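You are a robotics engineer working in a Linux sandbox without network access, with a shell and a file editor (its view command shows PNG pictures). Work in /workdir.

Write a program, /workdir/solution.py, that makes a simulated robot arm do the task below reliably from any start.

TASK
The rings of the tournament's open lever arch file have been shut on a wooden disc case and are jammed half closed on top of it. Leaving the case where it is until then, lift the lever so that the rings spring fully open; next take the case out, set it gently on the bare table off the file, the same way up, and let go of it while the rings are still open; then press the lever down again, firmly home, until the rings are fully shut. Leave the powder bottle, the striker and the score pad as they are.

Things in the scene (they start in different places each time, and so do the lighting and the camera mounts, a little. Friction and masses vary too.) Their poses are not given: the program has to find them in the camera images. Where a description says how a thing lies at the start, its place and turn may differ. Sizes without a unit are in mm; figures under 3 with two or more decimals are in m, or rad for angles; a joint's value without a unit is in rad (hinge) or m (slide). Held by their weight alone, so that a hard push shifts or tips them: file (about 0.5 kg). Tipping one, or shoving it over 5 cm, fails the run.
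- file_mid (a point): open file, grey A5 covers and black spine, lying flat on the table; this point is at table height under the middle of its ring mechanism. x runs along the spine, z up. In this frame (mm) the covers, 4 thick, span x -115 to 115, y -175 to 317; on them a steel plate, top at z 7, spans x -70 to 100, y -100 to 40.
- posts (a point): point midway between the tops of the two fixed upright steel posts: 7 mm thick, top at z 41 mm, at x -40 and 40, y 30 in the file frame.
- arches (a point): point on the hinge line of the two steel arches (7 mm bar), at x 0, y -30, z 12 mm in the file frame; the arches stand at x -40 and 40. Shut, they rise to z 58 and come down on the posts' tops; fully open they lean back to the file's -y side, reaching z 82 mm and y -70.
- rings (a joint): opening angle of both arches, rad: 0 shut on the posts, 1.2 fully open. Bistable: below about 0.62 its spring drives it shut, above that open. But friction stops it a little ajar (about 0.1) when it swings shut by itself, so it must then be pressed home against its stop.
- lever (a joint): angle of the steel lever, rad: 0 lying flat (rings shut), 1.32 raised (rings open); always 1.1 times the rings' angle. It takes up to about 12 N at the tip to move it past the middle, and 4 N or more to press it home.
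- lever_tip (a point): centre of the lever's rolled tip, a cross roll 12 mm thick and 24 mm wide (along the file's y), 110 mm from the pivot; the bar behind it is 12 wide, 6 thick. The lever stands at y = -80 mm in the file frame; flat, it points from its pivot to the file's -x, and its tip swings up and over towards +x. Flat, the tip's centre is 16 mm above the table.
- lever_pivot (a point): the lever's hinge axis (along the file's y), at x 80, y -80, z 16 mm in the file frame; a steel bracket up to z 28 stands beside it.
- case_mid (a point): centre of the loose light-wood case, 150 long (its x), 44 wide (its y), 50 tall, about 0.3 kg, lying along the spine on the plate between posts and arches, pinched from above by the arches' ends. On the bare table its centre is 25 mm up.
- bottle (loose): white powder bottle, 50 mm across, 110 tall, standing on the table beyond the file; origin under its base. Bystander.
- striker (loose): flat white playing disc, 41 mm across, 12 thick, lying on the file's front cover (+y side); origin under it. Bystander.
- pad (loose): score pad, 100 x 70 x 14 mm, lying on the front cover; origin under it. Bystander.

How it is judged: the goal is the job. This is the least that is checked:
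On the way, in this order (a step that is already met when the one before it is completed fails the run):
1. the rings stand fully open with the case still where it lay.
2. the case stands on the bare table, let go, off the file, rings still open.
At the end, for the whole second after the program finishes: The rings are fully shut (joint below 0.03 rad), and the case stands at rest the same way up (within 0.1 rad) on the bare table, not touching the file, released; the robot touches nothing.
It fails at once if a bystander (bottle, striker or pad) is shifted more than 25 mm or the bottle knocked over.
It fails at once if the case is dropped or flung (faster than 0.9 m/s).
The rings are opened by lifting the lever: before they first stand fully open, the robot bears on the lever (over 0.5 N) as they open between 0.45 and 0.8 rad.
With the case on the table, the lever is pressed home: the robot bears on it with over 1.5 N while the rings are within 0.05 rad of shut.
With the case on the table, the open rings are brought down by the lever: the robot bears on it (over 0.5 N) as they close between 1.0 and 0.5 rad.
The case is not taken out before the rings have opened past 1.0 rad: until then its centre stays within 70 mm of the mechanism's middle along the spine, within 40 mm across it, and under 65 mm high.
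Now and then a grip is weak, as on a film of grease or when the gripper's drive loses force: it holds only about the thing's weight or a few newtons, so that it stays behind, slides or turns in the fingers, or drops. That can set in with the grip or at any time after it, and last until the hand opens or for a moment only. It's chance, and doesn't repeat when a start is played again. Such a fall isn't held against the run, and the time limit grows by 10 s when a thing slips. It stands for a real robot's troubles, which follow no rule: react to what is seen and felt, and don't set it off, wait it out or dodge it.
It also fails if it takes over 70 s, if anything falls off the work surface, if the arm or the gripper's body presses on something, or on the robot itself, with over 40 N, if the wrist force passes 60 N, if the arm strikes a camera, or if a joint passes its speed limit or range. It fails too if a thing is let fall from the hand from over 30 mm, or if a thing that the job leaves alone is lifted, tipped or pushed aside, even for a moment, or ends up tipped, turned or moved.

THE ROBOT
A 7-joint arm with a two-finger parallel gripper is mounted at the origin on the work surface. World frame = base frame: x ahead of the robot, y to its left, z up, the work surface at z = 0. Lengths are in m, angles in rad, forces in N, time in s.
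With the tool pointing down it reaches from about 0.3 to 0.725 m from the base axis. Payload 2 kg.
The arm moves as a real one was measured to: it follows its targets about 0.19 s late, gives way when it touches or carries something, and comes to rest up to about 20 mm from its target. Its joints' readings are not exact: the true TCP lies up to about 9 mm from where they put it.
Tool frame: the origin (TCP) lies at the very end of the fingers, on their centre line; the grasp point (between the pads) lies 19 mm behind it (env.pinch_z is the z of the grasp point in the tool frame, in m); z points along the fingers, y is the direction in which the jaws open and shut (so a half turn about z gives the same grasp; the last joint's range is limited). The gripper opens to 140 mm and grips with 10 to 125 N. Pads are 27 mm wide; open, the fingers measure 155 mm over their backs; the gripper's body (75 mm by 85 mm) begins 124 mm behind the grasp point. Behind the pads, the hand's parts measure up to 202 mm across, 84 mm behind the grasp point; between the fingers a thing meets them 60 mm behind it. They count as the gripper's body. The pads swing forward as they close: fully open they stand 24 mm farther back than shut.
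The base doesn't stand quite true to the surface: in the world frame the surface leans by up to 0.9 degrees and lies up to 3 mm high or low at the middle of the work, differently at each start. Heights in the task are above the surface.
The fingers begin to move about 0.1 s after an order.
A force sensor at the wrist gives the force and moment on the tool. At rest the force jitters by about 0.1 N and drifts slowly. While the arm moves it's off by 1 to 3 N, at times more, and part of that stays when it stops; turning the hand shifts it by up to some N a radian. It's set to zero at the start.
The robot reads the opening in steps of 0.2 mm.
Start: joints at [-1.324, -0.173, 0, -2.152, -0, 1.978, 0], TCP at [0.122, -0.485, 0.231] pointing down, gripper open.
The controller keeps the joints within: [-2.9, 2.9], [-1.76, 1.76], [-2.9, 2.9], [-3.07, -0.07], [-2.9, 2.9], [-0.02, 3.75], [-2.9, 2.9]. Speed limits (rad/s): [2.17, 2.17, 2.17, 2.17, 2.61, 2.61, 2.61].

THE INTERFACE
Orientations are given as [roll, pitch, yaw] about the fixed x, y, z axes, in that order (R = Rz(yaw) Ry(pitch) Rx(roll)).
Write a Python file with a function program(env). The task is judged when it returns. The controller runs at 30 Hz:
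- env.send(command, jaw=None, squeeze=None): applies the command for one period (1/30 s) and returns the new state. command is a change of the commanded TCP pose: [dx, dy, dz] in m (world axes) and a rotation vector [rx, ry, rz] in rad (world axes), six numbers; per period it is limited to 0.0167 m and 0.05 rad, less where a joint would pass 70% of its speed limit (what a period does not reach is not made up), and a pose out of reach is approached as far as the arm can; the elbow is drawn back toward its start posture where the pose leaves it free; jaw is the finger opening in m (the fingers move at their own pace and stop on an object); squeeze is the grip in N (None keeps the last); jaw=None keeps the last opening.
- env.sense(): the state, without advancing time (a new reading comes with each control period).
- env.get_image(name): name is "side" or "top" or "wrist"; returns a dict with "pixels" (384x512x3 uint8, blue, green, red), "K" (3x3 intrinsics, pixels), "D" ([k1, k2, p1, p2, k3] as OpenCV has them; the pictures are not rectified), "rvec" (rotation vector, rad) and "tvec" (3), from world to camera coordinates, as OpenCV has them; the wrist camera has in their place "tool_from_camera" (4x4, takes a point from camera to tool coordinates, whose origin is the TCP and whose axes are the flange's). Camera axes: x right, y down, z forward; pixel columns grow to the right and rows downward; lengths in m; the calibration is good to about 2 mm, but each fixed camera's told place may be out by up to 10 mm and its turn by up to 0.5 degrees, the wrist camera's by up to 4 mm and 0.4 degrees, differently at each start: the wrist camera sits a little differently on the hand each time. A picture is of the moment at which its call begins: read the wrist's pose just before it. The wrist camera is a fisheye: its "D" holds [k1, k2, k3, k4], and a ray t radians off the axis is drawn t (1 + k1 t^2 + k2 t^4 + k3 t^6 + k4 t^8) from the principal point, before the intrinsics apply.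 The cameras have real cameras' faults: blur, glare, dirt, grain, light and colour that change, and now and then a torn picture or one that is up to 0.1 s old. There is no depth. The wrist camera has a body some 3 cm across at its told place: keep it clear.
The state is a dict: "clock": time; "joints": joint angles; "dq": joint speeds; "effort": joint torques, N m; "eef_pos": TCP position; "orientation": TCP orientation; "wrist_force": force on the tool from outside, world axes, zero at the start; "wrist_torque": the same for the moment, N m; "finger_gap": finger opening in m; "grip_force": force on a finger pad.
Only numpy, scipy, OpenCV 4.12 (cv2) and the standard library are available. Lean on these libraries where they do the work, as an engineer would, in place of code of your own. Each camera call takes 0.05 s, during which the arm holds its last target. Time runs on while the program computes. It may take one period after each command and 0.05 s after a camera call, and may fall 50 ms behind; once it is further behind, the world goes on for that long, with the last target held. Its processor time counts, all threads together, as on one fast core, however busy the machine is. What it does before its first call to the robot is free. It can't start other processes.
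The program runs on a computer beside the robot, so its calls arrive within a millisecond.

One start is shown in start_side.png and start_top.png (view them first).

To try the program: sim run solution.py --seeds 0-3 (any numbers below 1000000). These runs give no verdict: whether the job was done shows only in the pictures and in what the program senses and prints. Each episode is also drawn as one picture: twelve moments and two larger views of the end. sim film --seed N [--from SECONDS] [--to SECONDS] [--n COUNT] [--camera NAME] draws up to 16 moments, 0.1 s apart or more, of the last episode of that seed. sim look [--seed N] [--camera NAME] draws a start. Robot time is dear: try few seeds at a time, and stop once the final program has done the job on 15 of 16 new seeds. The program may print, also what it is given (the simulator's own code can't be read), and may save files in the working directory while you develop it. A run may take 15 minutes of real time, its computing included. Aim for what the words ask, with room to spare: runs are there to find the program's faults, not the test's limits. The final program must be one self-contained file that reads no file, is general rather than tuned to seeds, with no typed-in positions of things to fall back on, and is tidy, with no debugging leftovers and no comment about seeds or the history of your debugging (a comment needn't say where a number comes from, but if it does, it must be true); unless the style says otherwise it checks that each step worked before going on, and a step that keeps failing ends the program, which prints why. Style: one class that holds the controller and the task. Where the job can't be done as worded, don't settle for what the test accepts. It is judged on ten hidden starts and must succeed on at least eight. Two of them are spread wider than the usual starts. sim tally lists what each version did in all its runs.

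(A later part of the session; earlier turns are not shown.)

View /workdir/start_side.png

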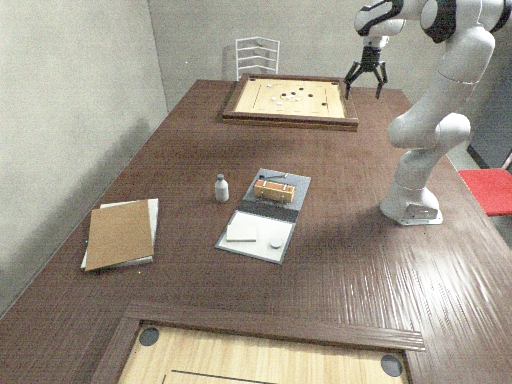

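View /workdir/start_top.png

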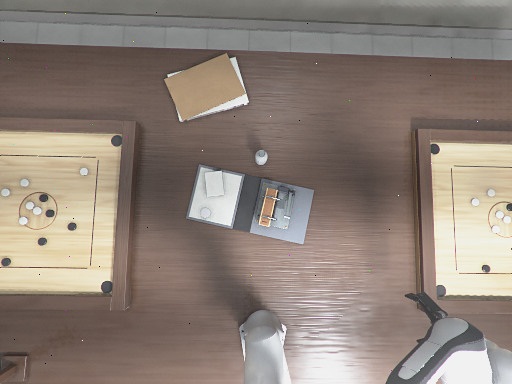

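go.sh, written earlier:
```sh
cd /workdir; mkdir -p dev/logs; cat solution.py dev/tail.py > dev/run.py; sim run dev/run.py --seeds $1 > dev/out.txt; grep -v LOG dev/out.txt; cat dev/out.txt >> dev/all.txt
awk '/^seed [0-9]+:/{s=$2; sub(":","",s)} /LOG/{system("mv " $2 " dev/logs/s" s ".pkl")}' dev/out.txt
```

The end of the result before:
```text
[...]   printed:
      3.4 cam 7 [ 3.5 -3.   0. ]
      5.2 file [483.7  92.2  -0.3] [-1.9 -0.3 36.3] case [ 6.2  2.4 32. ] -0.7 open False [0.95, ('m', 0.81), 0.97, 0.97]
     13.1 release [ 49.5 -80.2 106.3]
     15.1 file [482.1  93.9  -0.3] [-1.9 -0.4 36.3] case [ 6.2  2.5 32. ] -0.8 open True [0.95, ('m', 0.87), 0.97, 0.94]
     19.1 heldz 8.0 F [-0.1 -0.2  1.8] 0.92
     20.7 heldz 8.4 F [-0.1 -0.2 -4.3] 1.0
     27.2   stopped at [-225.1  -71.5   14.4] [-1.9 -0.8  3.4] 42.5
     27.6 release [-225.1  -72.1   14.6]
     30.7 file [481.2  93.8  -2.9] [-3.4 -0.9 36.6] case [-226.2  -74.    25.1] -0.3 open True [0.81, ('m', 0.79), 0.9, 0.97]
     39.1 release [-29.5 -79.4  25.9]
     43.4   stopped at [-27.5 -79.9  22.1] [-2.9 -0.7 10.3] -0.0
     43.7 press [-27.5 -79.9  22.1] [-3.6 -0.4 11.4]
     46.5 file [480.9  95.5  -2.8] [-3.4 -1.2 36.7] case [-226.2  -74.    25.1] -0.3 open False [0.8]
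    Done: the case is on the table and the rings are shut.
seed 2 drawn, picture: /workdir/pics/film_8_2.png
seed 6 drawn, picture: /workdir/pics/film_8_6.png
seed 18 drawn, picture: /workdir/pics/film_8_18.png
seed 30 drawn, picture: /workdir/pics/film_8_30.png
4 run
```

```bash
cd /workdir; PYTHONPATH=dev python3 - <<'E'
from ed import *
rep("self.sample(brown, pixels + 1.5 * normals) - self.sample(brown, pixels - 1.5 * normals)","self.sample(brown, pixels - 1.5 * normals) - self.sample(brown, pixels + 1.5 * normals)")
save()
E
python3 dev/fc.py 0 2 6 18 30; python3 -c "
import cv2;a=cv2.imread('dev/m.png');cv2.imwrite('dev/m2.png',cv2.resize(a,None,fx=.6,fy=.6,interpolation=3))"
cat > dev/fo.py <<'E'
from lib import *
o=[]
for a in sys.argv[1:]:
    sd,k=a.split(':');t,log,views,ev=load(sd);v=[v for v in views if 'file' in v][int(k)];w=v['view']
    im=cv2.resize(v['pix'][20:260,160:410],None,fx=3.6,fy=3.6,interpolation=2)
    for p in t.project(w,v['file'],t.file_edges().mean(1)): cv2.circle(im,tuple(((p-[160,20]+.5)*3.6).astype(int)),1,(0,0,255),-1)
    for p in t.project(w,v['file']@v['case'],CASE_CORNERS): cv2.circle(im,tuple(((p-[160,20]+.5)*3.6).astype(int)),2,(255,0,0),-1)
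    o.append(im)
cv2.imwrite('dev/m.png',np.vstack([np.hstack(o[i:i+2]) for i in range(0,len(o),2)]))
E
python3 dev/fo.py 2:2 18:2 30:2 18:0
```

View /workdir/dev/m.png

View /workdir/dev/m2.png

```text
0 [-2.5  1.   0. ]
2 [-2.5  1.   0. ]
6 [-1.5  0.5  0. ]
18 [-3.   0.5  0. ]
30 [-1.5  0.   0. ]
```

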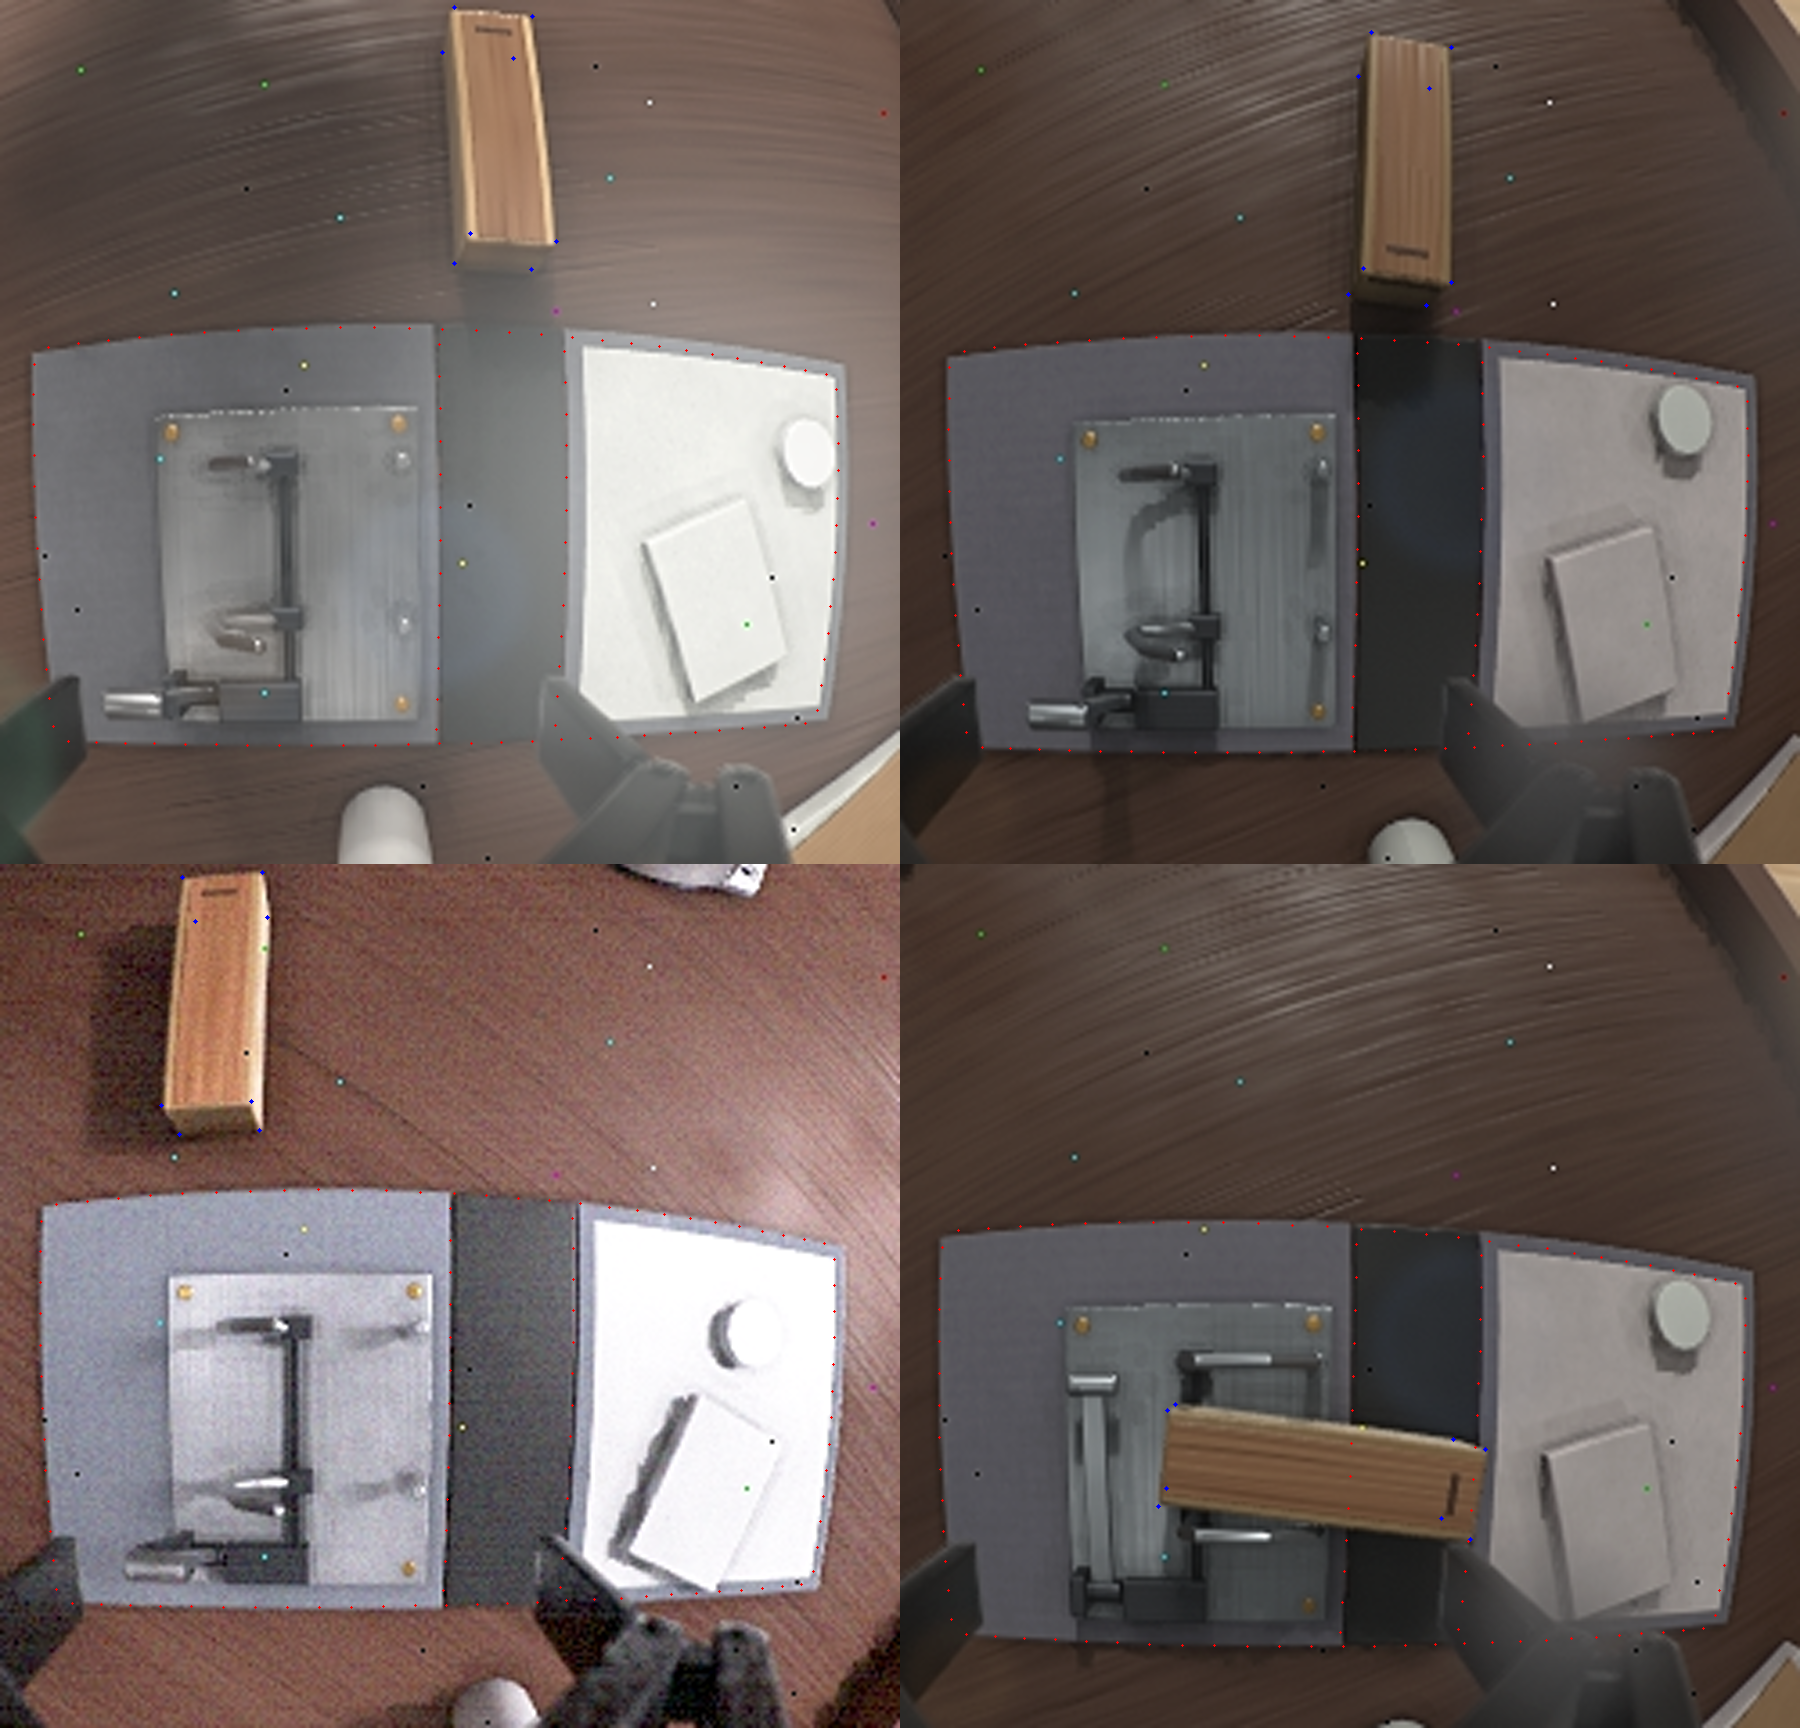

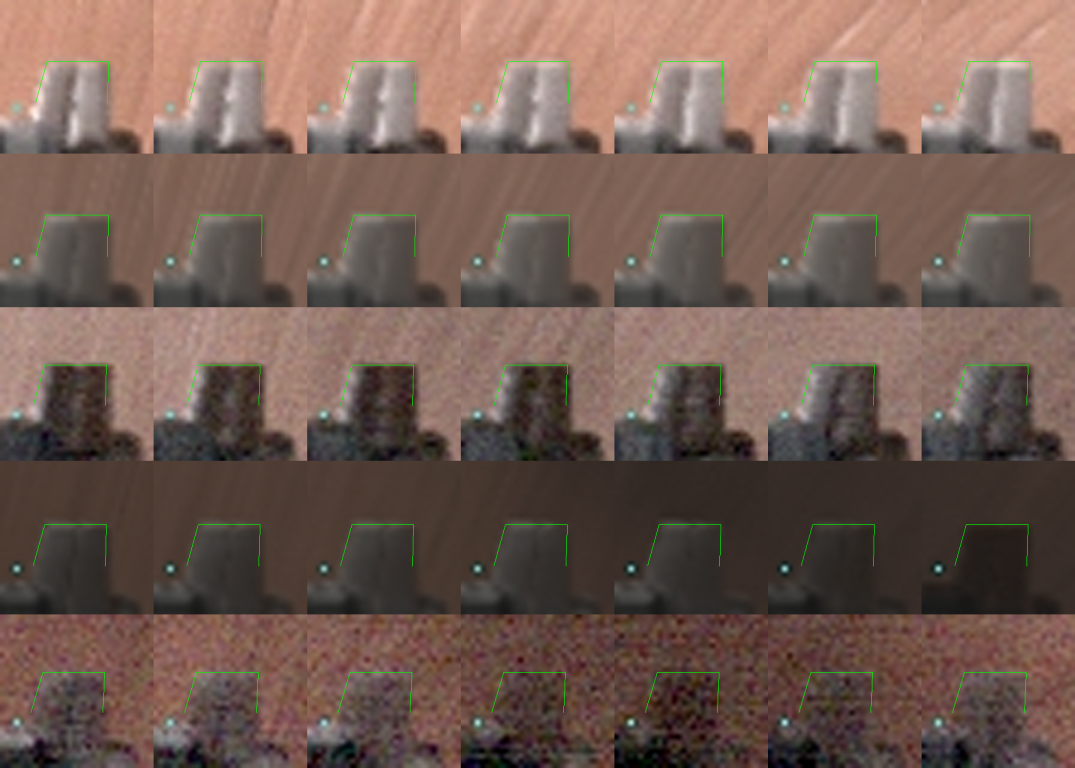

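```bash
cd /workdir; PYTHONPATH=dev python3 - <<'E'
from ed import *
between("    def colour_step","    def fit_edges",'''    def step_across(self, image, pixels, normals):
        """Mean difference between the inner and the outer side of each edge."""
        return (self.sample(image, pixels - normals) - self.sample(image, pixels + normals)).mean(axis=pixels.ndim - 2)

''')
rep("def fit_edges(self, view, pose, edges, step, reaches, spread):","def fit_edges(self, view, image, pose, edges, reaches, spread):")
rep("so that the edges lie on steps in the picture.","so that the edges of an outline enclose a region where the image is high.")
rep("step(view, scan, normals)","self.step_across(image, scan, normals)")
rep("strength.max(axis=0) > 5","strength.max(axis=0) > 1")
rep("        if view.fisheye:\n            view.from_world","        view.grey = -view.lab[..., 1] - view.lab[..., 2] / 2    # low on the brown table\n        if view.fisheye:\n            view.from_world")
rep("view.lab[..., 1]     # yellow","view.lab[..., 1]         # yellow")
between("    def file_edges","    def find_file",'''    def file_outline(self):
        (x0, x1), (y0, y1) = COVER_X, COVER_Y
        corners = np.insert([(x0, y0), (x0, y1), (x1, y1), (x1, y0), (x0, y0)], 2, COVER_Z, axis=1)
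        return self.split(corners, 0.02)

''')
between("    def split(","    def project_edges",'''    def split(corners, length):
        """The line through the corners, cut into edges of about this length."""
        pieces = []
        for start, end in zip(corners, corners[1:]):
            cuts = np.linspace(start, end, max(1, round(np.linalg.norm(end - start) / length)) + 1)
            pieces.extend(zip(cuts, cuts[1:]))
        return np.array(pieces)

''')
rep("the edge's unit normal in the picture.","the edge's unit normal, which points out of a clockwise outline.")
rep("self.split(np.stack([CASE_CORNERS[hull], CASE_CORNERS[np.roll(hull, -1)]], axis=1), 0.012)","self.split(CASE_CORNERS[np.r_[hull, hull[0]]], 0.012)")
between("        self.file, _ = self.fit_edges(view, centre","    def mechanism_edges",'''        self.file, _ = self.fit_edges(view, view.grey, centre @ self.pose([0, -middle, 0]), self.file_outline(),
                                      (5, 2), np.array([0.01, 0.01, 1e-5, 1e-5, 1e-5, 0.05]))
        return True

    def refine_file(self, view):
        """Fit the file's outline in a wrist picture, which ties its pose to the hand's."""
        edges = self.file_outline()
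        steps = np.arange(-0.04, 0.041, 0.004)
        shifts = np.array(list(product(steps, steps, [0.0])))
        pixels, normals = self.project_edges(view, self.file, edges[::2] + shifts[:, None, None])
        clear = self.sample(view.clear, pixels).min(axis=-1)
        scores = (self.step_across(view.grey, pixels, 2.5 * normals).clip(-15, 15) * clear).sum(axis=1)
        level = self.pose(self.transform(self.file, shifts[scores.argmax()]), self.yaw_of(self.file))
        pose, share = self.fit_edges(view, view.grey, level, edges, (7, 3, 2),
                                     np.array([0.01, 0.01, 0.01, 0.01, 0.01, 0.03]))
        if share > 0.55:
            self.file = pose
        return share > 0.55

    def calibrate_camera(self, views):
        """Correct the wrist camera's place from the shut fingertips, grey against the brown table."""
        x, y = -PAD_WIDTH / 2, PAD_THICKNESS
        edges = self.split(np.array([(x, y, -0.035), (x, y, 0), (x, 0, 0), (x, -y, 0), (x, -y, -0.035)]), 0.035)
        steps = np.arange(-6.5, 6.6, 0.5) * MM
        shifts = np.array(list(product(steps, steps, [0.0])))
        pixels, normals = self.project_edges(views[0], views[0].tcp, edges - shifts[:, None, None])
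        scores = self.step_across(np.mean([view.grey for view in views], axis=0), pixels, 1.5 * normals)
        self.camera_shift = shifts[scores.sum(axis=1).argmax()]

''')
rep("        scores = (np.sqrt(self.colour_step(view, pixels, normals)) * clear)","        contrast = np.linalg.norm(self.step_across(view.lab, pixels, normals) * [1, 2.5, 2.5], axis=-1)\n        scores = (np.sqrt(contrast) * clear)")
rep("self.fit_edges(view, pose, self.case_outline(view, pose), self.wood_step, reaches,","self.fit_edges(view, view.wood, pose, self.case_outline(view, pose), reaches,")
rep("self.fit_edges(view, pose, outline[ahead], self.wood_step, (6, 2.5),","self.fit_edges(view, view.wood, pose, outline[ahead], (6, 2.5),")
rep("score > 0.4 and share > 0.4","score > 0.6 or (score > 0.35 and share > 0.5)")
save()
E
sed -i "s/d.pop('wood')/d.pop('wood'); d.pop('grey')/" dev/tail.py
sed -i "s/w.wood=w.lab\[...,2\]-w.lab\[...,1\]/&;w.grey=-w.lab[...,1]-w.lab[...,2]\/2/" dev/lib.py
cat > dev/re.py.txt <<'E'
E
rm dev/re.py.txt; cat > dev/refit.py <<'E'
from lib import *
for sd in sys.argv[1:]:
    t,log,views,ev=load(sd);sh=[];f=t.fit_edges
    def g(*a):
        r=f(*a);sh.append(round(float(r[1]),2));return r
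    t.fit_edges=g
    t.calibrate_camera([v['view'] for v in views if v['cam']=='wrist' and v['gap']<.002])
    print(sd,t.find_file(views[0]['view']),t.file[:3,3]*1e3,round(np.degrees(t.yaw_of(t.file)),1),sh,t.camera_shift*1e3)
    for v in [v for v in views if 'file' in v]:
        sh.clear();w=v['view'];ok=t.refine_file(w);ok2=t.find_case(w,v['case'][:2,3],.007*(v['case'][0,3]>-.115))
        A=np.r_[np.linspace(0,.45,12),np.linspace(1.1,1.42,17)]
        p,n=t.project_edges(w,t.file,[t.mechanism_edges(a) for a in A]);c=t.sample(w.clear,p).min(-1)
        s=(np.sqrt(np.linalg.norm(t.step_across(w.lab,p,n)*[1,2.5,2.5],axis=-1))*c).sum(1)/(c.sum(1)+1)
        print('  ',ok,ok2,(t.file[:3,3]*1e3).round(1),np.degrees(Rotation.from_matrix(t.file[:3,:3]).as_euler('xyz')).round(1),(t.case[:2,3]*1e3).round(1),sh,f'down {s[:12].max():.1f} open {s[12:].max():.1f} a={A[s.argmax()]:.2f}')
E
python3 dev/refit.py 0 2 6 18 30; python3 dev/tr.py 18 7.5 13.5 5
```

```text
0 True [578.09  97.75   0.  ] 11.4 [1.0] [-2.5  1.   0. ]
   True True [577.3  87.6   9.5] [-0.9 -1.  12. ] [7. 2.] [1.0, 0.94, 0.94] down 6.2 open 2.6 a=0.33
   True True [576.   83.6   9.6] [-1.  -0.9 12.1] [7.1 1.8] [1.0, 0.94, 0.94] down 1.5 open 4.9 a=1.36
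   True True [575.7  83.8   9.5] [-1.  -1.  12.1] [-224.1   71.7] [1.0, 0.62, 0.82] down 1.3 open 5.0 a=1.38
   True True [576.2  83.5   9.7] [-1.1 -0.9 12.2] [-224.1   72.3] [1.0, 0.7, 0.75] down 3.9 open 2.9 a=0.16
   True True [576.2  83.5   9.4] [-1.1 -0.8 12.2] [-224.3   72.1] [1.0, 0.7, 0.9] down 3.9 open 3.0 a=0.04
2 True [643.98 -22.46   0.  ] -11.5 [1.0] [-2.5  1.   0. ]
   True True [649.6 -29.1   3.4] [ -0.4  -1.1 -11.7] [1.8 1. ] [1.0, 0.94, 0.94] down 4.7 open 2.5 a=0.41
   True True [651.  -23.    3.8] [ -0.3  -1.  -11.6] [2.1 1.2] [1.0, 0.94, 1.0] down 1.8 open 4.4 a=1.30
   True True [651.2 -23.1   3.7] [ -0.3  -0.9 -11.6] [-222.2   86.1] [0.98, 0.4, 0.6] down 1.9 open 4.5 a=1.32
   True True [652.6 -20.    3.8] [ -0.3  -0.9 -11.1] [-222.3   84.7] [1.0, 0.38, 0.65] down 4.5 open 2.2 a=0.00
6 True [ 566.42 -112.1     0.  ] 2.4 [1.0] [-1.5  0.5  0. ]
   True True [ 578.1 -121.3   10.2] [-1.5 -0.1  2. ] [11.1 -0.1] [1.0, 1.0, 0.97] down 6.2 open 3.3 a=0.41
   True True [ 577.4 -126.4   10.3] [-1.4 -0.1  2.4] [10.9  0.6] [1.0, 0.97, 0.97] down 1.9 open 5.5 a=1.28
   True True [ 577.4 -127.7    9.6] [-1.3 -0.3  2.3] [-222.8   68.5] [1.0, 0.82, 0.88] down 2.0 open 5.2 a=1.26
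   True True [ 578.2 -131.5    9.9] [-1.4 -0.1  2.7] [-224.7   73.6] [1.0, 0.8, 0.93] down 5.4 open 3.5 a=0.08
18 True [559.29  67.91   0.  ] -23.8 [1.0] [-3.   0.5  0. ]
   True True [570.9  48.2  10.8] [ -0.4  -1.8 -24. ] [12.  31.7] [1.0, 0.94, 0.97] down 4.5 open 2.4 a=0.16
   True True [571.1  52.8  10.7] [ -0.5  -1.7 -24.8] [11.9 31.2] [1.0, 0.94, 0.94] down 1.8 open 4.4 a=1.36
   True True [574.5  50.   11.3] [ -0.3  -1.9 -24.7] [-207.2   77.4] [1.0, 0.45, 0.6] down 1.7 open 4.8 a=1.28
   True True [575.  50.  11.] [ -0.5  -1.6 -24.6] [-208.6   77.4] [1.0, 0.47, 0.6] down 4.9 open 2.3 a=0.08
30 True [465.76  89.09  -0.  ] 36.8 [1.0] [-1.5  0.   0. ]
   True True [483.1  92.5   1.4] [-2.4 -0.3 36.4] [6.  1.3] [1.0, 0.97, 0.97] down 5.4 open 3.9 a=0.45
   True True [481.5  94.3   1.4] [-2.4 -0.5 36.3] [6.4 1.3] [1.0, 0.97, 0.97] down 2.4 open 4.1 a=1.40
   True True [481.6  94.    1.2] [-2.3 -0.4 36.3] [-224.5  -73. ] [1.0, 0.82, 0.93] down 2.3 open 5.7 a=1.40
   True True [481.1  95.9   1.4] [-2.3 -0.5 36.6] [-225.1  -73.5] [1.0, 0.8, 0.85] down 6.1 open 4.1 a=0.00
[('swing_lever', 5.2, 13.1), ('carry_case', 15.3, 29.6), ('swing_lever', 33.2, 40.7), ('press_home', 40.7, 46.2)]
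 7.50 [ -22.7  -82.9   49.6] e [  -2.0    1.6   -2.3] c [   5.6    3.7   -1.4] F [   0.6   -0.0    0.3] 46.1 0
 7.67 [ -22.7  -82.8   49.0] e [  -2.0    1.6   -1.6] c [   3.6    4.8   -2.4] F [   0.5   -0.2    0.1] 46.1 0
 7.83 [ -24.5  -81.6   46.9] e [  -0.2    0.4    0.3] c [   5.4    3.8    0.1] F [   0.6   -0.1   -0.3] 46.1 0
 8.00 [ -25.2  -80.7   46.4] e [   0.4   -0.3   -2.9] c [   6.7    2.5   -2.2] F [   0.4   -0.4   -0.1] 46.1 0
 8.17 [ -24.9  -82.1   45.1] e [  -0.2    1.3   -9.5] c [   6.1    4.6   -9.0] F [   0.3   -0.1    0.6] 46.1 0
 8.33 [ -25.2  -82.7   39.2] e [  -0.2    2.2  -11.8] c [   6.1    6.9  -12.9] F [   0.1   -0.7    0.1] 46.1 0
 8.50 [ -25.9  -81.8   29.8] e [   0.3    1.6  -10.5] c [   7.0    6.8  -11.9] F [   0.6   -0.6   -0.5] 46.1 0
 8.67 [ -26.1  -81.0   20.2] e [   0.3    1.0   -6.9] c [   7.4    6.4   -7.5] F [   0.3   -0.1   -0.1] 46.1 0
 8.83 [ -25.9  -80.2   13.5] e [   0.0    0.2   -1.1] c [   7.1    5.7   -1.3] F [   0.4    0.2   -0.6] 46.1 0
 9.00 [ -25.3  -79.5   11.4] e [  -0.5   -0.5    1.0] c [   6.5    4.9    1.0] F [   0.5   -0.4   -0.2] 46.1 0
 9.17 [ -24.7  -74.2   12.1] e [  -1.1   -5.8    0.2] c [   5.9   -0.4    0.2] F [  -0.6    1.3   -0.3] 22.3 23
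 9.33 [ -24.8  -74.2   12.0] e [  -1.0   -5.8    0.4] c [   6.0   -0.4    0.4] F [  -0.2    0.9    0.3] 22.3 23
 9.50 [ -24.8  -74.2   12.0] e [  -1.1   -5.8    2.4] c [   3.5   -5.8    2.7] F [  -0.6    1.1    0.4] 22.3 23
 9.67 [ -24.8  -74.5   12.0] e [  -1.1   -5.5    8.1] c [   2.9   -8.5    9.2] F [   1.2    1.7   -2.5] 22.3 23
 9.83 [ -25.8  -76.8   12.8] e [   0.3   -3.2   14.3] c [   5.2   -3.9   19.0] F [   0.9    4.1   -7.3] 22.3 23
10.00 [ -25.0  -78.6   19.8] e [   0.3   -1.4   14.4] c [   6.6   -0.1   22.9] F [   2.8    3.3   -8.6] 22.3 23
10.17 [ -24.8  -79.5   28.0] e [   1.5   -0.5   13.1] c [   8.3    1.4   23.2] F [   1.6    0.6  -10.3] 22.3 23
10.33 [ -25.2  -79.9   34.6] e [   3.6   -0.1   13.3] c [  12.1    0.9   26.0] F [   0.8    0.1  -11.9] 22.3 23
10.50 [ -22.3  -81.0   41.9] e [   3.0    1.0   12.7] c [  11.5    3.4   28.0] F [   1.6    0.7  -11.3] 22.3 23
10.67 [ -18.0  -82.1   50.4] e [   1.4    2.1   10.8] c [   9.3    6.6   27.1] F [   0.6    0.8  -11.3] 22.3 23
10.83 [ -13.0  -83.0   58.9] e [  -0.6    3.0    8.7] c [   6.3    8.2   24.1] F [   2.0   -0.4  -10.1] 22.3 23
11.00 [  -7.8  -83.6   66.7] e [  -2.2    3.6    7.0] c [   2.6   10.3   20.4] F [   3.1   -1.0   -9.3] 22.3 23
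11.17 [  -3.1  -83.9   73.3] e [  -2.8    3.9    6.2] c [  -0.2   11.6   16.9] F [   3.9   -1.7   -6.5] 22.3 23
11.33 [   1.4  -84.2   77.5] e [  -2.1    4.2    7.2] c [  -2.4   12.7   16.9] F [   2.7   -2.5   -2.2] 22.3 23
11.50 [   5.9  -84.4   80.8] e [  -1.1    4.4    8.8] c [  -4.4   12.7   19.4] F [   2.7   -2.8   -2.9] 22.3 23
11.67 [  11.5  -84.2   84.4] e [  -0.8    4.2    9.6] c [  -6.2   13.4   20.3] F [   3.0   -2.8   -4.2] 22.3 23
11.83 [  15.0  -82.5   88.1] e [   1.8    2.5   10.0] c [  -4.3   11.2   20.4] F [   2.3   -2.4   -6.6] 22.3 23
12.00 [  18.1  -81.3   90.6] e [   5.0    1.3   11.1] c [   0.7    8.9   21.4] F [   1.2   -2.2   -7.5] 22.3 23
12.17 [  22.9  -81.6   92.2] e [   6.9    1.6   12.6] c [   5.0    8.5   23.4] F [   0.9   -2.3   -8.8] 22.3 23
12.33 [  28.4  -81.8   93.9] e [   8.1    1.8   13.7] c [   9.1    7.8   24.9] F [  -0.9   -3.0   -9.7] 22.3 23
12.50 [  34.1  -81.3   94.8] e [   9.1    1.3   15.0] c [  13.5    7.7   26.6] F [  -2.5   -1.2  -11.3] 22.3 23
12.67 [  42.2  -78.8   94.8] e [  -1.7   -0.5    0.0] c [   8.1    4.8   10.9] F [  -2.5   -0.5  -12.5] 22.3 23
12.83 [  45.9  -77.6   94.2] e [  -3.7   -1.2    0.6] c [  -0.1    3.1    0.7] F [  -2.1   -1.8    2.3] 22.3 23
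13.00 [  46.0  -77.6   94.1] e [  -3.8   -1.2    0.7] c [  -0.3    3.1    0.8] F [  -0.5   -0.8    0.8] 36.4 0
13.17 [  46.0  -77.5   94.1] e [  -0.0   -0.0    2.4] c [   5.4    4.9    2.3] F [  -0.1   -0.4    0.1] 44.0 0
13.33 [  48.8  -76.8   96.2] e [  -2.8   -0.8   15.3] c [   1.2    3.7   14.3] F [   0.4   -0.0    0.1] 44.0 0
13.50 [  53.2  -75.8  103.7] e [  -7.3   -1.7   34.2] c [  -6.7    1.9   35.2] F [   0.5    0.1   -0.5] 44.0 0
```

```bash
cd /workdir; PYTHONPATH=dev python3 - <<'E'
from ed import *
rep("0.08, 0.35, 0.68, 1.32","0.15, 0.36, 0.68, 1.32")
rep("depth = 0.013 ","depth = 0.015 ")
rep("        (x0, x1), (y0, y1) = COVER_X, COVER_Y\n","        (x0, x1), (y0, y1) = np.add([COVER_X, COVER_Y], [-MM, MM])  # the covers' grey bleeds outward\n")
between("        angles = np.r_[np.linspace(0, LEVER_JAMMED","        pixels, normals","        angles = np.r_[np.linspace(0, LEVER_JAMMED + 0.1, 12), np.linspace(-0.1, 0.1, 11) + LEVER_OPEN]\n")
rep("return angles[scores.argmax()] > LEVER_MIDDLE","return scores[angles > LEVER_MIDDLE].max() > 1.15 * scores[angles < LEVER_MIDDLE].max()")
save()
E
cat >> dev/top.py <<'E'
r=np.hypot(ps[:,1],ps[:,2])
for k in list(np.argsort(r)[:4])+list(np.argsort(-r)[:4])+list(np.argsort(ps[:,3])[[0,1,-2,-1]]): print(k,ps[k].round(2),r[k].round(3))
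E
python3 dev/top.py | tail -12
```

```text
68 [ 1.72  0.45 -0.05  0.09] 0.455
8 [1.78 0.45 0.07 0.09] 0.458
63 [1.64 0.45 0.13 0.35] 0.464
36 [ 1.73  0.47 -0.   -0.17] 0.47
137 [ 1.59  0.64 -0.12 -0.44] 0.65
87 [1.46 0.63 0.17 0.  ] 0.648
94 [ 1.64  0.63  0.15 -0.17] 0.648
139 [ 1.59  0.64 -0.06 -0.17] 0.646
46 [ 1.67  0.56 -0.06 -0.79] 0.567
40 [ 1.69  0.53 -0.01 -0.61] 0.525
41 [1.58 0.61 0.13 0.7 ] 0.62
78 [1.66 0.56 0.16 0.79] 0.579
```

```bash
cd /workdir; bash dev/go.sh 68,63,137,41,60
```

```text
seed 68: ran (49.93 s, 0.23 s of it while the program computed)
  peaks (forces smoothed over 0.04 s; joint_speed as a share of its limit): {'wrist_N': 17.89, 'joint_speed': 0.53}
  printed:
      3.0 cam 7 [0. 0. 0.]
      4.8 file [461.6 -24.4   4.3] [-1.  -1.1  5. ] case [11.1  2.  32. ] 0.0 open False [1.0, ('m', 0.84), 0.94, 0.94]
     13.1 release [ 50.7 -82.1 105.5]
     15.0 file [461.  -26.5   4.7] [-1.  -1.1  5.3] case [10.6  1.8 32. ] 0.1 open True [1.0, ('m', 0.89), 0.94, 0.91]
     19.1 heldz 6.8 F [-0.4  0.2  1.2] 1.0
     20.6 heldz 4.7 F [-0.2  0.4 -2.8] 1.0
     27.9   stopped at [-224.4 -190.9   14.4] [-0.5  0.5  2.5] 42.3
     28.4 release [-223.9 -191.    14.4]
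     32.3 file [460.8 -26.8   4.6] [-1.  -1.1  5.3] case [-222.3 -194.4   25. ] -0.2 open True [1.0, ('m', 0.85), 0.85, 0.9]
     40.7 release [-27.5 -77.2  23.3]
     45.2   stopped at [-29.1 -79.7  19.1] [-4.9  1.4 12.2] -0.0
     45.4 press [-29.1 -79.7  19.1] [-5.1  1.7 11.8]
     48.4 file [460.9 -26.8   4.4] [-0.9 -1.1  5.3] case [-222.3 -194.4   25. ] -0.2 open False [1.0]
    Done: the case is on the table and the rings are shut.
seed 63: ran (49.43 s, 0.23 s of it while the program computed)
  peaks (forces smoothed over 0.04 s; joint_speed as a share of its limit): {'wrist_N': 18.07, 'joint_speed': 0.46}
  printed:
      3.3 cam 7 [-0.5 -2.5  0. ]
      5.1 file [439.  114.7   4.9] [-0.9  0.3 20. ] case [ 6.2  1.7 32. ] 0.0 open False [1.0, ('m', 0.86), 1.0, 1.0]
     13.6 release [ 50.8 -82.1 106.5]
     15.6 file [438.5 112.8   5.3] [-0.8  0.1 20.3] case [ 6.4  2.  32. ] 0.2 open True [1.0, ('m', 0.92), 0.94, 0.94]
     19.6 heldz 7.9 F [-0.2  0.2  1.7] 1.0
     21.2 heldz 6.7 F [-0.1  0.1 -2.8] 1.0
     28.7   stopped at [-224.4 -220.4   13.1] [-0.2  0.5  2.6] 42.5
     29.1 release [-224.1 -220.5   13.3]
     33.2 file [438.3 112.3   4.8] [-0.8  0.1 20.3] case [-223.1 -224.    24.9] -0.2 open True [1.0, ('m', 0.83), 0.8, 0.85]
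     40.9 release [-29.5 -77.4  23.6]
     44.7   stopped at [-28.9 -79.8  21.9] [-3.7 -0.3  9.9] -0.0
     45.0 press [-28.9 -79.8  21.9] [-5.   0.  11.9]
     47.9 file [438.6 112.9   5.1] [-0.9  0.2 20.4] case [-223.1 -224.    24.9] -0.2 open False [1.0]
    Done: the case is on the table and the rings are shut.
seed 137: ran (47.18 s, 0.21 s of it while the program computed)
  peaks (forces smoothed over 0.04 s; joint_speed as a share of its limit): {'wrist_N': 18.31, 'joint_speed': 0.64}
  printed:
      3.1 cam 7 [4.  1.5 0. ]
      4.9 file [ 619.1 -110.1    3.3] [ -0.7  -1.1 -27. ] case [-1.7  0.8 32. ] -0.4 open False [1.0, ('m', 0.75), 0.94, 0.94]
     12.7 release [ 51.5 -83.8 104.1]
     14.8 file [ 616.3 -113.5    3.1] [ -0.6  -1.  -26.5] case [-1.8  1.7 32. ] -0.4 open True [0.98, ('m', 0.81), 0.97, 0.97]
     18.8 heldz 7.5 F [-0.3  0.3  1.8] 1.0
     20.4 heldz 4.9 F [-0.2  0.1 -3.4] 1.0
     25.9   stopped at [-224.4   80.9   20.8] [-1.7  0.2  2.9] 42.3
     26.2 release [-223.6   80.2   20.7]
     30.1 file [ 616.  -113.4    3.1] [ -0.7  -1.  -26.5] case [-225.2   76.2   25.3] -0.9 open True [1.0, ('m', 0.73), 0.62, 0.88]
     37.9 release [-29.3 -77.5  23.1]
     42.3   stopped at [-27.2 -80.   21.6] [-3.   1.6 10.4] 0.0
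     42.6 press [-27.2 -80.   21.6] [-2.4  1.6 10.5]
     45.7 file [ 616.3 -113.     3.2] [ -0.8  -0.9 -26.5] case [-225.2   76.2   25.3] -0.9 open False [1.0]
    Done: the case is on the table and the rings are shut.
seed 41: ran (47.97 s, 0.23 s of it while the program computed)
  peaks (forces smoothed over 0.04 s; joint_speed as a share of its limit): {'wrist_N': 18.08, 'joint_speed': 0.42}
  printed:
      3.7 cam 7 [1. 0. 0.]
      5.5 file [590.6 132.7   6.8] [-1.6 -0.1 41.2] case [ 7.6  1.1 32. ] 0.2 open False [1.0, ('m', 0.76), 0.94, 0.94]
     13.3 release [ 50.5 -79.3 105.4]
     15.4 file [587.7 131.6   6.9] [-1.6 -0.3 40.8] case [ 7.9  1.4 32. ] 0.3 open True [1.0, ('m', 0.82), 0.94, 0.94]
     19.4 heldz 8.7 F [-1.  -0.2  3.3] 1.0
     20.9 heldz 8.6 F [-0.1 -0.4 -2.4] 0.92
     26.4   stopped at [-224.8   79.2   21.2] [-1.9 -0.6  3.2] 42.2
     26.8 release [-224.1   78.9   20.9]
     30.1 file [587.5 131.7   6.8] [-1.6 -0.3 40.8] case [-226.8   75.8   25.2] -1.2 open True [1.0, ('m', 0.71), 0.85, 1.0]
     38.5 release [-30.  -77.9  23.8]
     43.2   stopped at [-28.1 -80.3  18.3] [-2.8 -0.7  9.9] -0.0
     43.4 press [-28.1 -80.3  18.1] [-3.7 -0.8 13.6]
     46.4 file [587.4 132.    6.8] [-1.7 -0.1 40.8] case [-226.8   75.8   25.2] -1.2 open False [1.0]
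    Done: the case is on the table and the rings are shut.
seed 60: ran (51.14 s, 0.21 s of it while the program computed)
  peaks (forces smoothed over 0.04 s; joint_speed as a share of its limit): {'wrist_N': 17.23, 'joint_speed': 0.61}
  printed:
      3.0 cam 7 [3.5 2.5 0. ]
      4.8 file [508.4 -50.9   1.4] [-0.6 -0.6  4.7] case [10.7 22.8 32. ] -91.5 open False [1.0, ('m', 0.84), 1.0, 1.0]
     12.7 release [ 47.6 -81.8 107.9]
     14.8 file [508.3 -52.2   1.6] [-0.6 -0.4  5.1] case [10.8 21.7 32. ] -91.9 open True [1.0, ('m', 0.81), 0.92, 0.92]
     20.2 heldz 10.6 F [-0.5  0.3  1.5] 1.0
     21.8 heldz 9.7 F [ 0.2  0.2 -3.5] 1.0
     30.2   stopped at [-201.  -102.3   14.6] [-2.1  1.2  3.1] 42.5
     30.6 release [-201.1 -102.9   14.6]
     33.7 file [508.3 -52.6   1.5] [-0.6 -0.6  5. ] case [-226.  -105.7   25.2] 1.0 open True [1.0, ('m', 0.79), 0.85, 1.0]
     42.1 release [-24.3 -77.1  23.5]
     46.4   stopped at [-28.8 -80.1  22.2] [-4.2  1.5 11.6] -0.0
     46.7 press [-28.9 -80.   22.2] [-4.   1.3 10.9]
     49.6 file [508.2 -52.6   1.3] [-0.5 -0.7  5. ] case [-226.  -105.7   25.2] 1.0 open False [1.0]
    Done: the case is on the table and the rings are shut.
seed 41 drawn, picture: /workdir/pics/film_13_41.png
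seed 60 drawn, picture: /workdir/pics/film_13_60.png
seed 63 drawn, picture: /workdir/pics/film_13_63.png
seed 68 drawn, picture: /workdir/pics/film_13_68.png
seed 137 drawn, picture: /workdir/pics/film_13_137.png
5 run
```

View /workdir/pics/film_13_63.png

```bash
cd /workdir; cat > dev/st.py <<'E'
from lib import *
o=[]
for sd in sys.argv[1:]:
    t,log,views,ev=load(sd);q=np.array([l[0]['joints'] for l in log]);T=np.array([l[0]['clock'] for l in log]);F=np.array([l[0]['wrist_force'] for l in log]);P=np.array([l[0]['eef_pos'] for l in log]);G=np.array([l[0]['finger_gap'] for l in log])
    sm=lambda n:np.array([np.convolve(F[:,i],np.ones(n)/n,'same') for i in range(3)]).T
    h=[e for e in ev if e[0]=='held_case_height'];sn=0
    if len(h)>1:
        e0=F[(T<h[0][1]-.4)&(T>h[0][1]-.55)].mean(0);m=(T>h[1][2])&(T<h[1][2]+2.7);sn=np.linalg.norm((sm(8)[m]-e0)[:,:2],axis=1).max()
    print(sd,'q4min %.2f q4max %.2f q2 %.2f..%.2f q6max %.2f |q7| %.2f rmin %.3f liftF %.1f snag %.1f'%(q[:,3].min(),q[:,3].max(),q[:,1].min(),q[:,1].max(),q[:,5].max(),abs(q[:,6]).max(),np.hypot(P[:,0],P[:,1]).min(),sm(3)[:,2].min(),sn))
    v=views[-1];o.append(cv2.resize(v['pix'][130:250,185:305],None,fx=3,fy=3,interpolation=2))
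o+=[0*o[0]]*(-len(o)%5);cv2.imwrite('dev/m.png',np.vstack([np.hstack(o[i:i+5]) for i in range(0,len(o),5)]))
E
python3 dev/st.py 68 63 137 41 60 2 6 18 30
```

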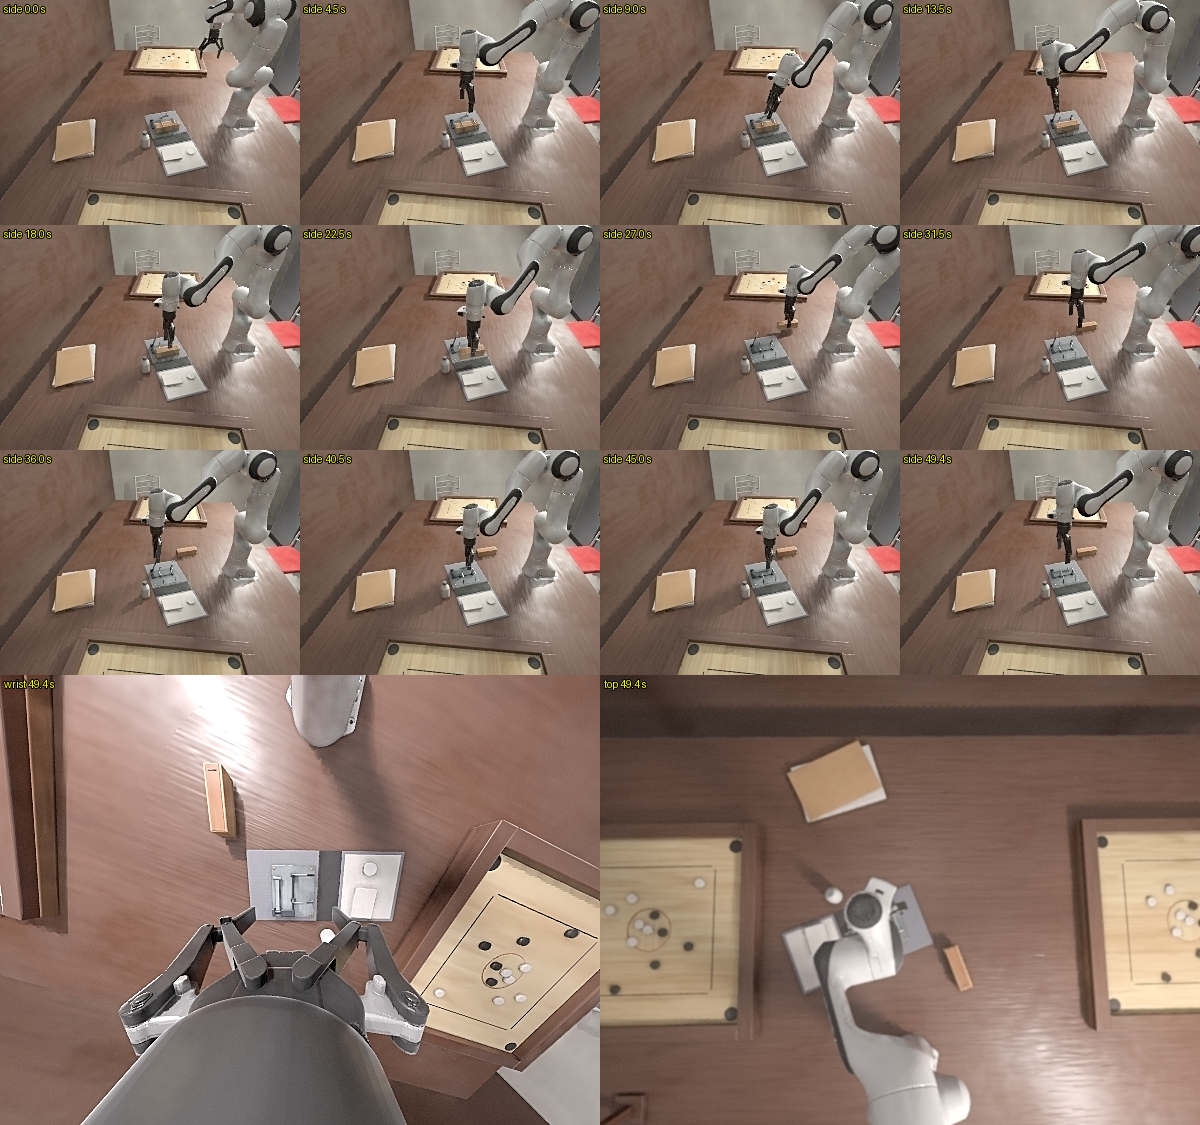

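```text
68 q4min -3.05 q4max -2.07 q2 -0.68..0.10 q6max 2.97 |q7| 0.66 rmin 0.301 liftF -10.6 snag 1.3
63 q4min -3.04 q4max -2.07 q2 -0.65..0.09 q6max 2.94 |q7| 0.68 rmin 0.292 liftF -10.6 snag 1.1
137 q4min -2.56 q4max -1.49 q2 -0.26..0.50 q6max 2.88 |q7| 0.65 rmin 0.451 liftF -9.1 snag 1.5
41 q4min -2.84 q4max -1.35 q2 -0.57..0.58 q6max 2.71 |q7| 0.97 rmin 0.365 liftF -10.7 snag 0.8
60 q4min -2.86 q4max -1.43 q2 -0.59..0.52 q6max 2.97 |q7| 1.58 rmin 0.354 liftF -10.4 snag 1.5
2 q4min -2.53 q4max -1.27 q2 -0.28..0.63 q6max 2.88 |q7| 0.54 rmin 0.456 liftF -10.2 snag 1.5
6 q4min -2.87 q4max -1.43 q2 -0.60..0.52 q6max 2.81 |q7| 0.66 rmin 0.351 liftF -10.2 snag 1.2
18 q4min -2.64 q4max -1.22 q2 -0.43..0.65 q6max 2.90 |q7| 1.10 rmin 0.411 liftF -12.9 snag 1.7
30 q4min -2.96 q4max -1.90 q2 -0.64..0.23 q6max 2.83 |q7| 1.10 rmin 0.327 liftF -9.7 snag 1.1
```

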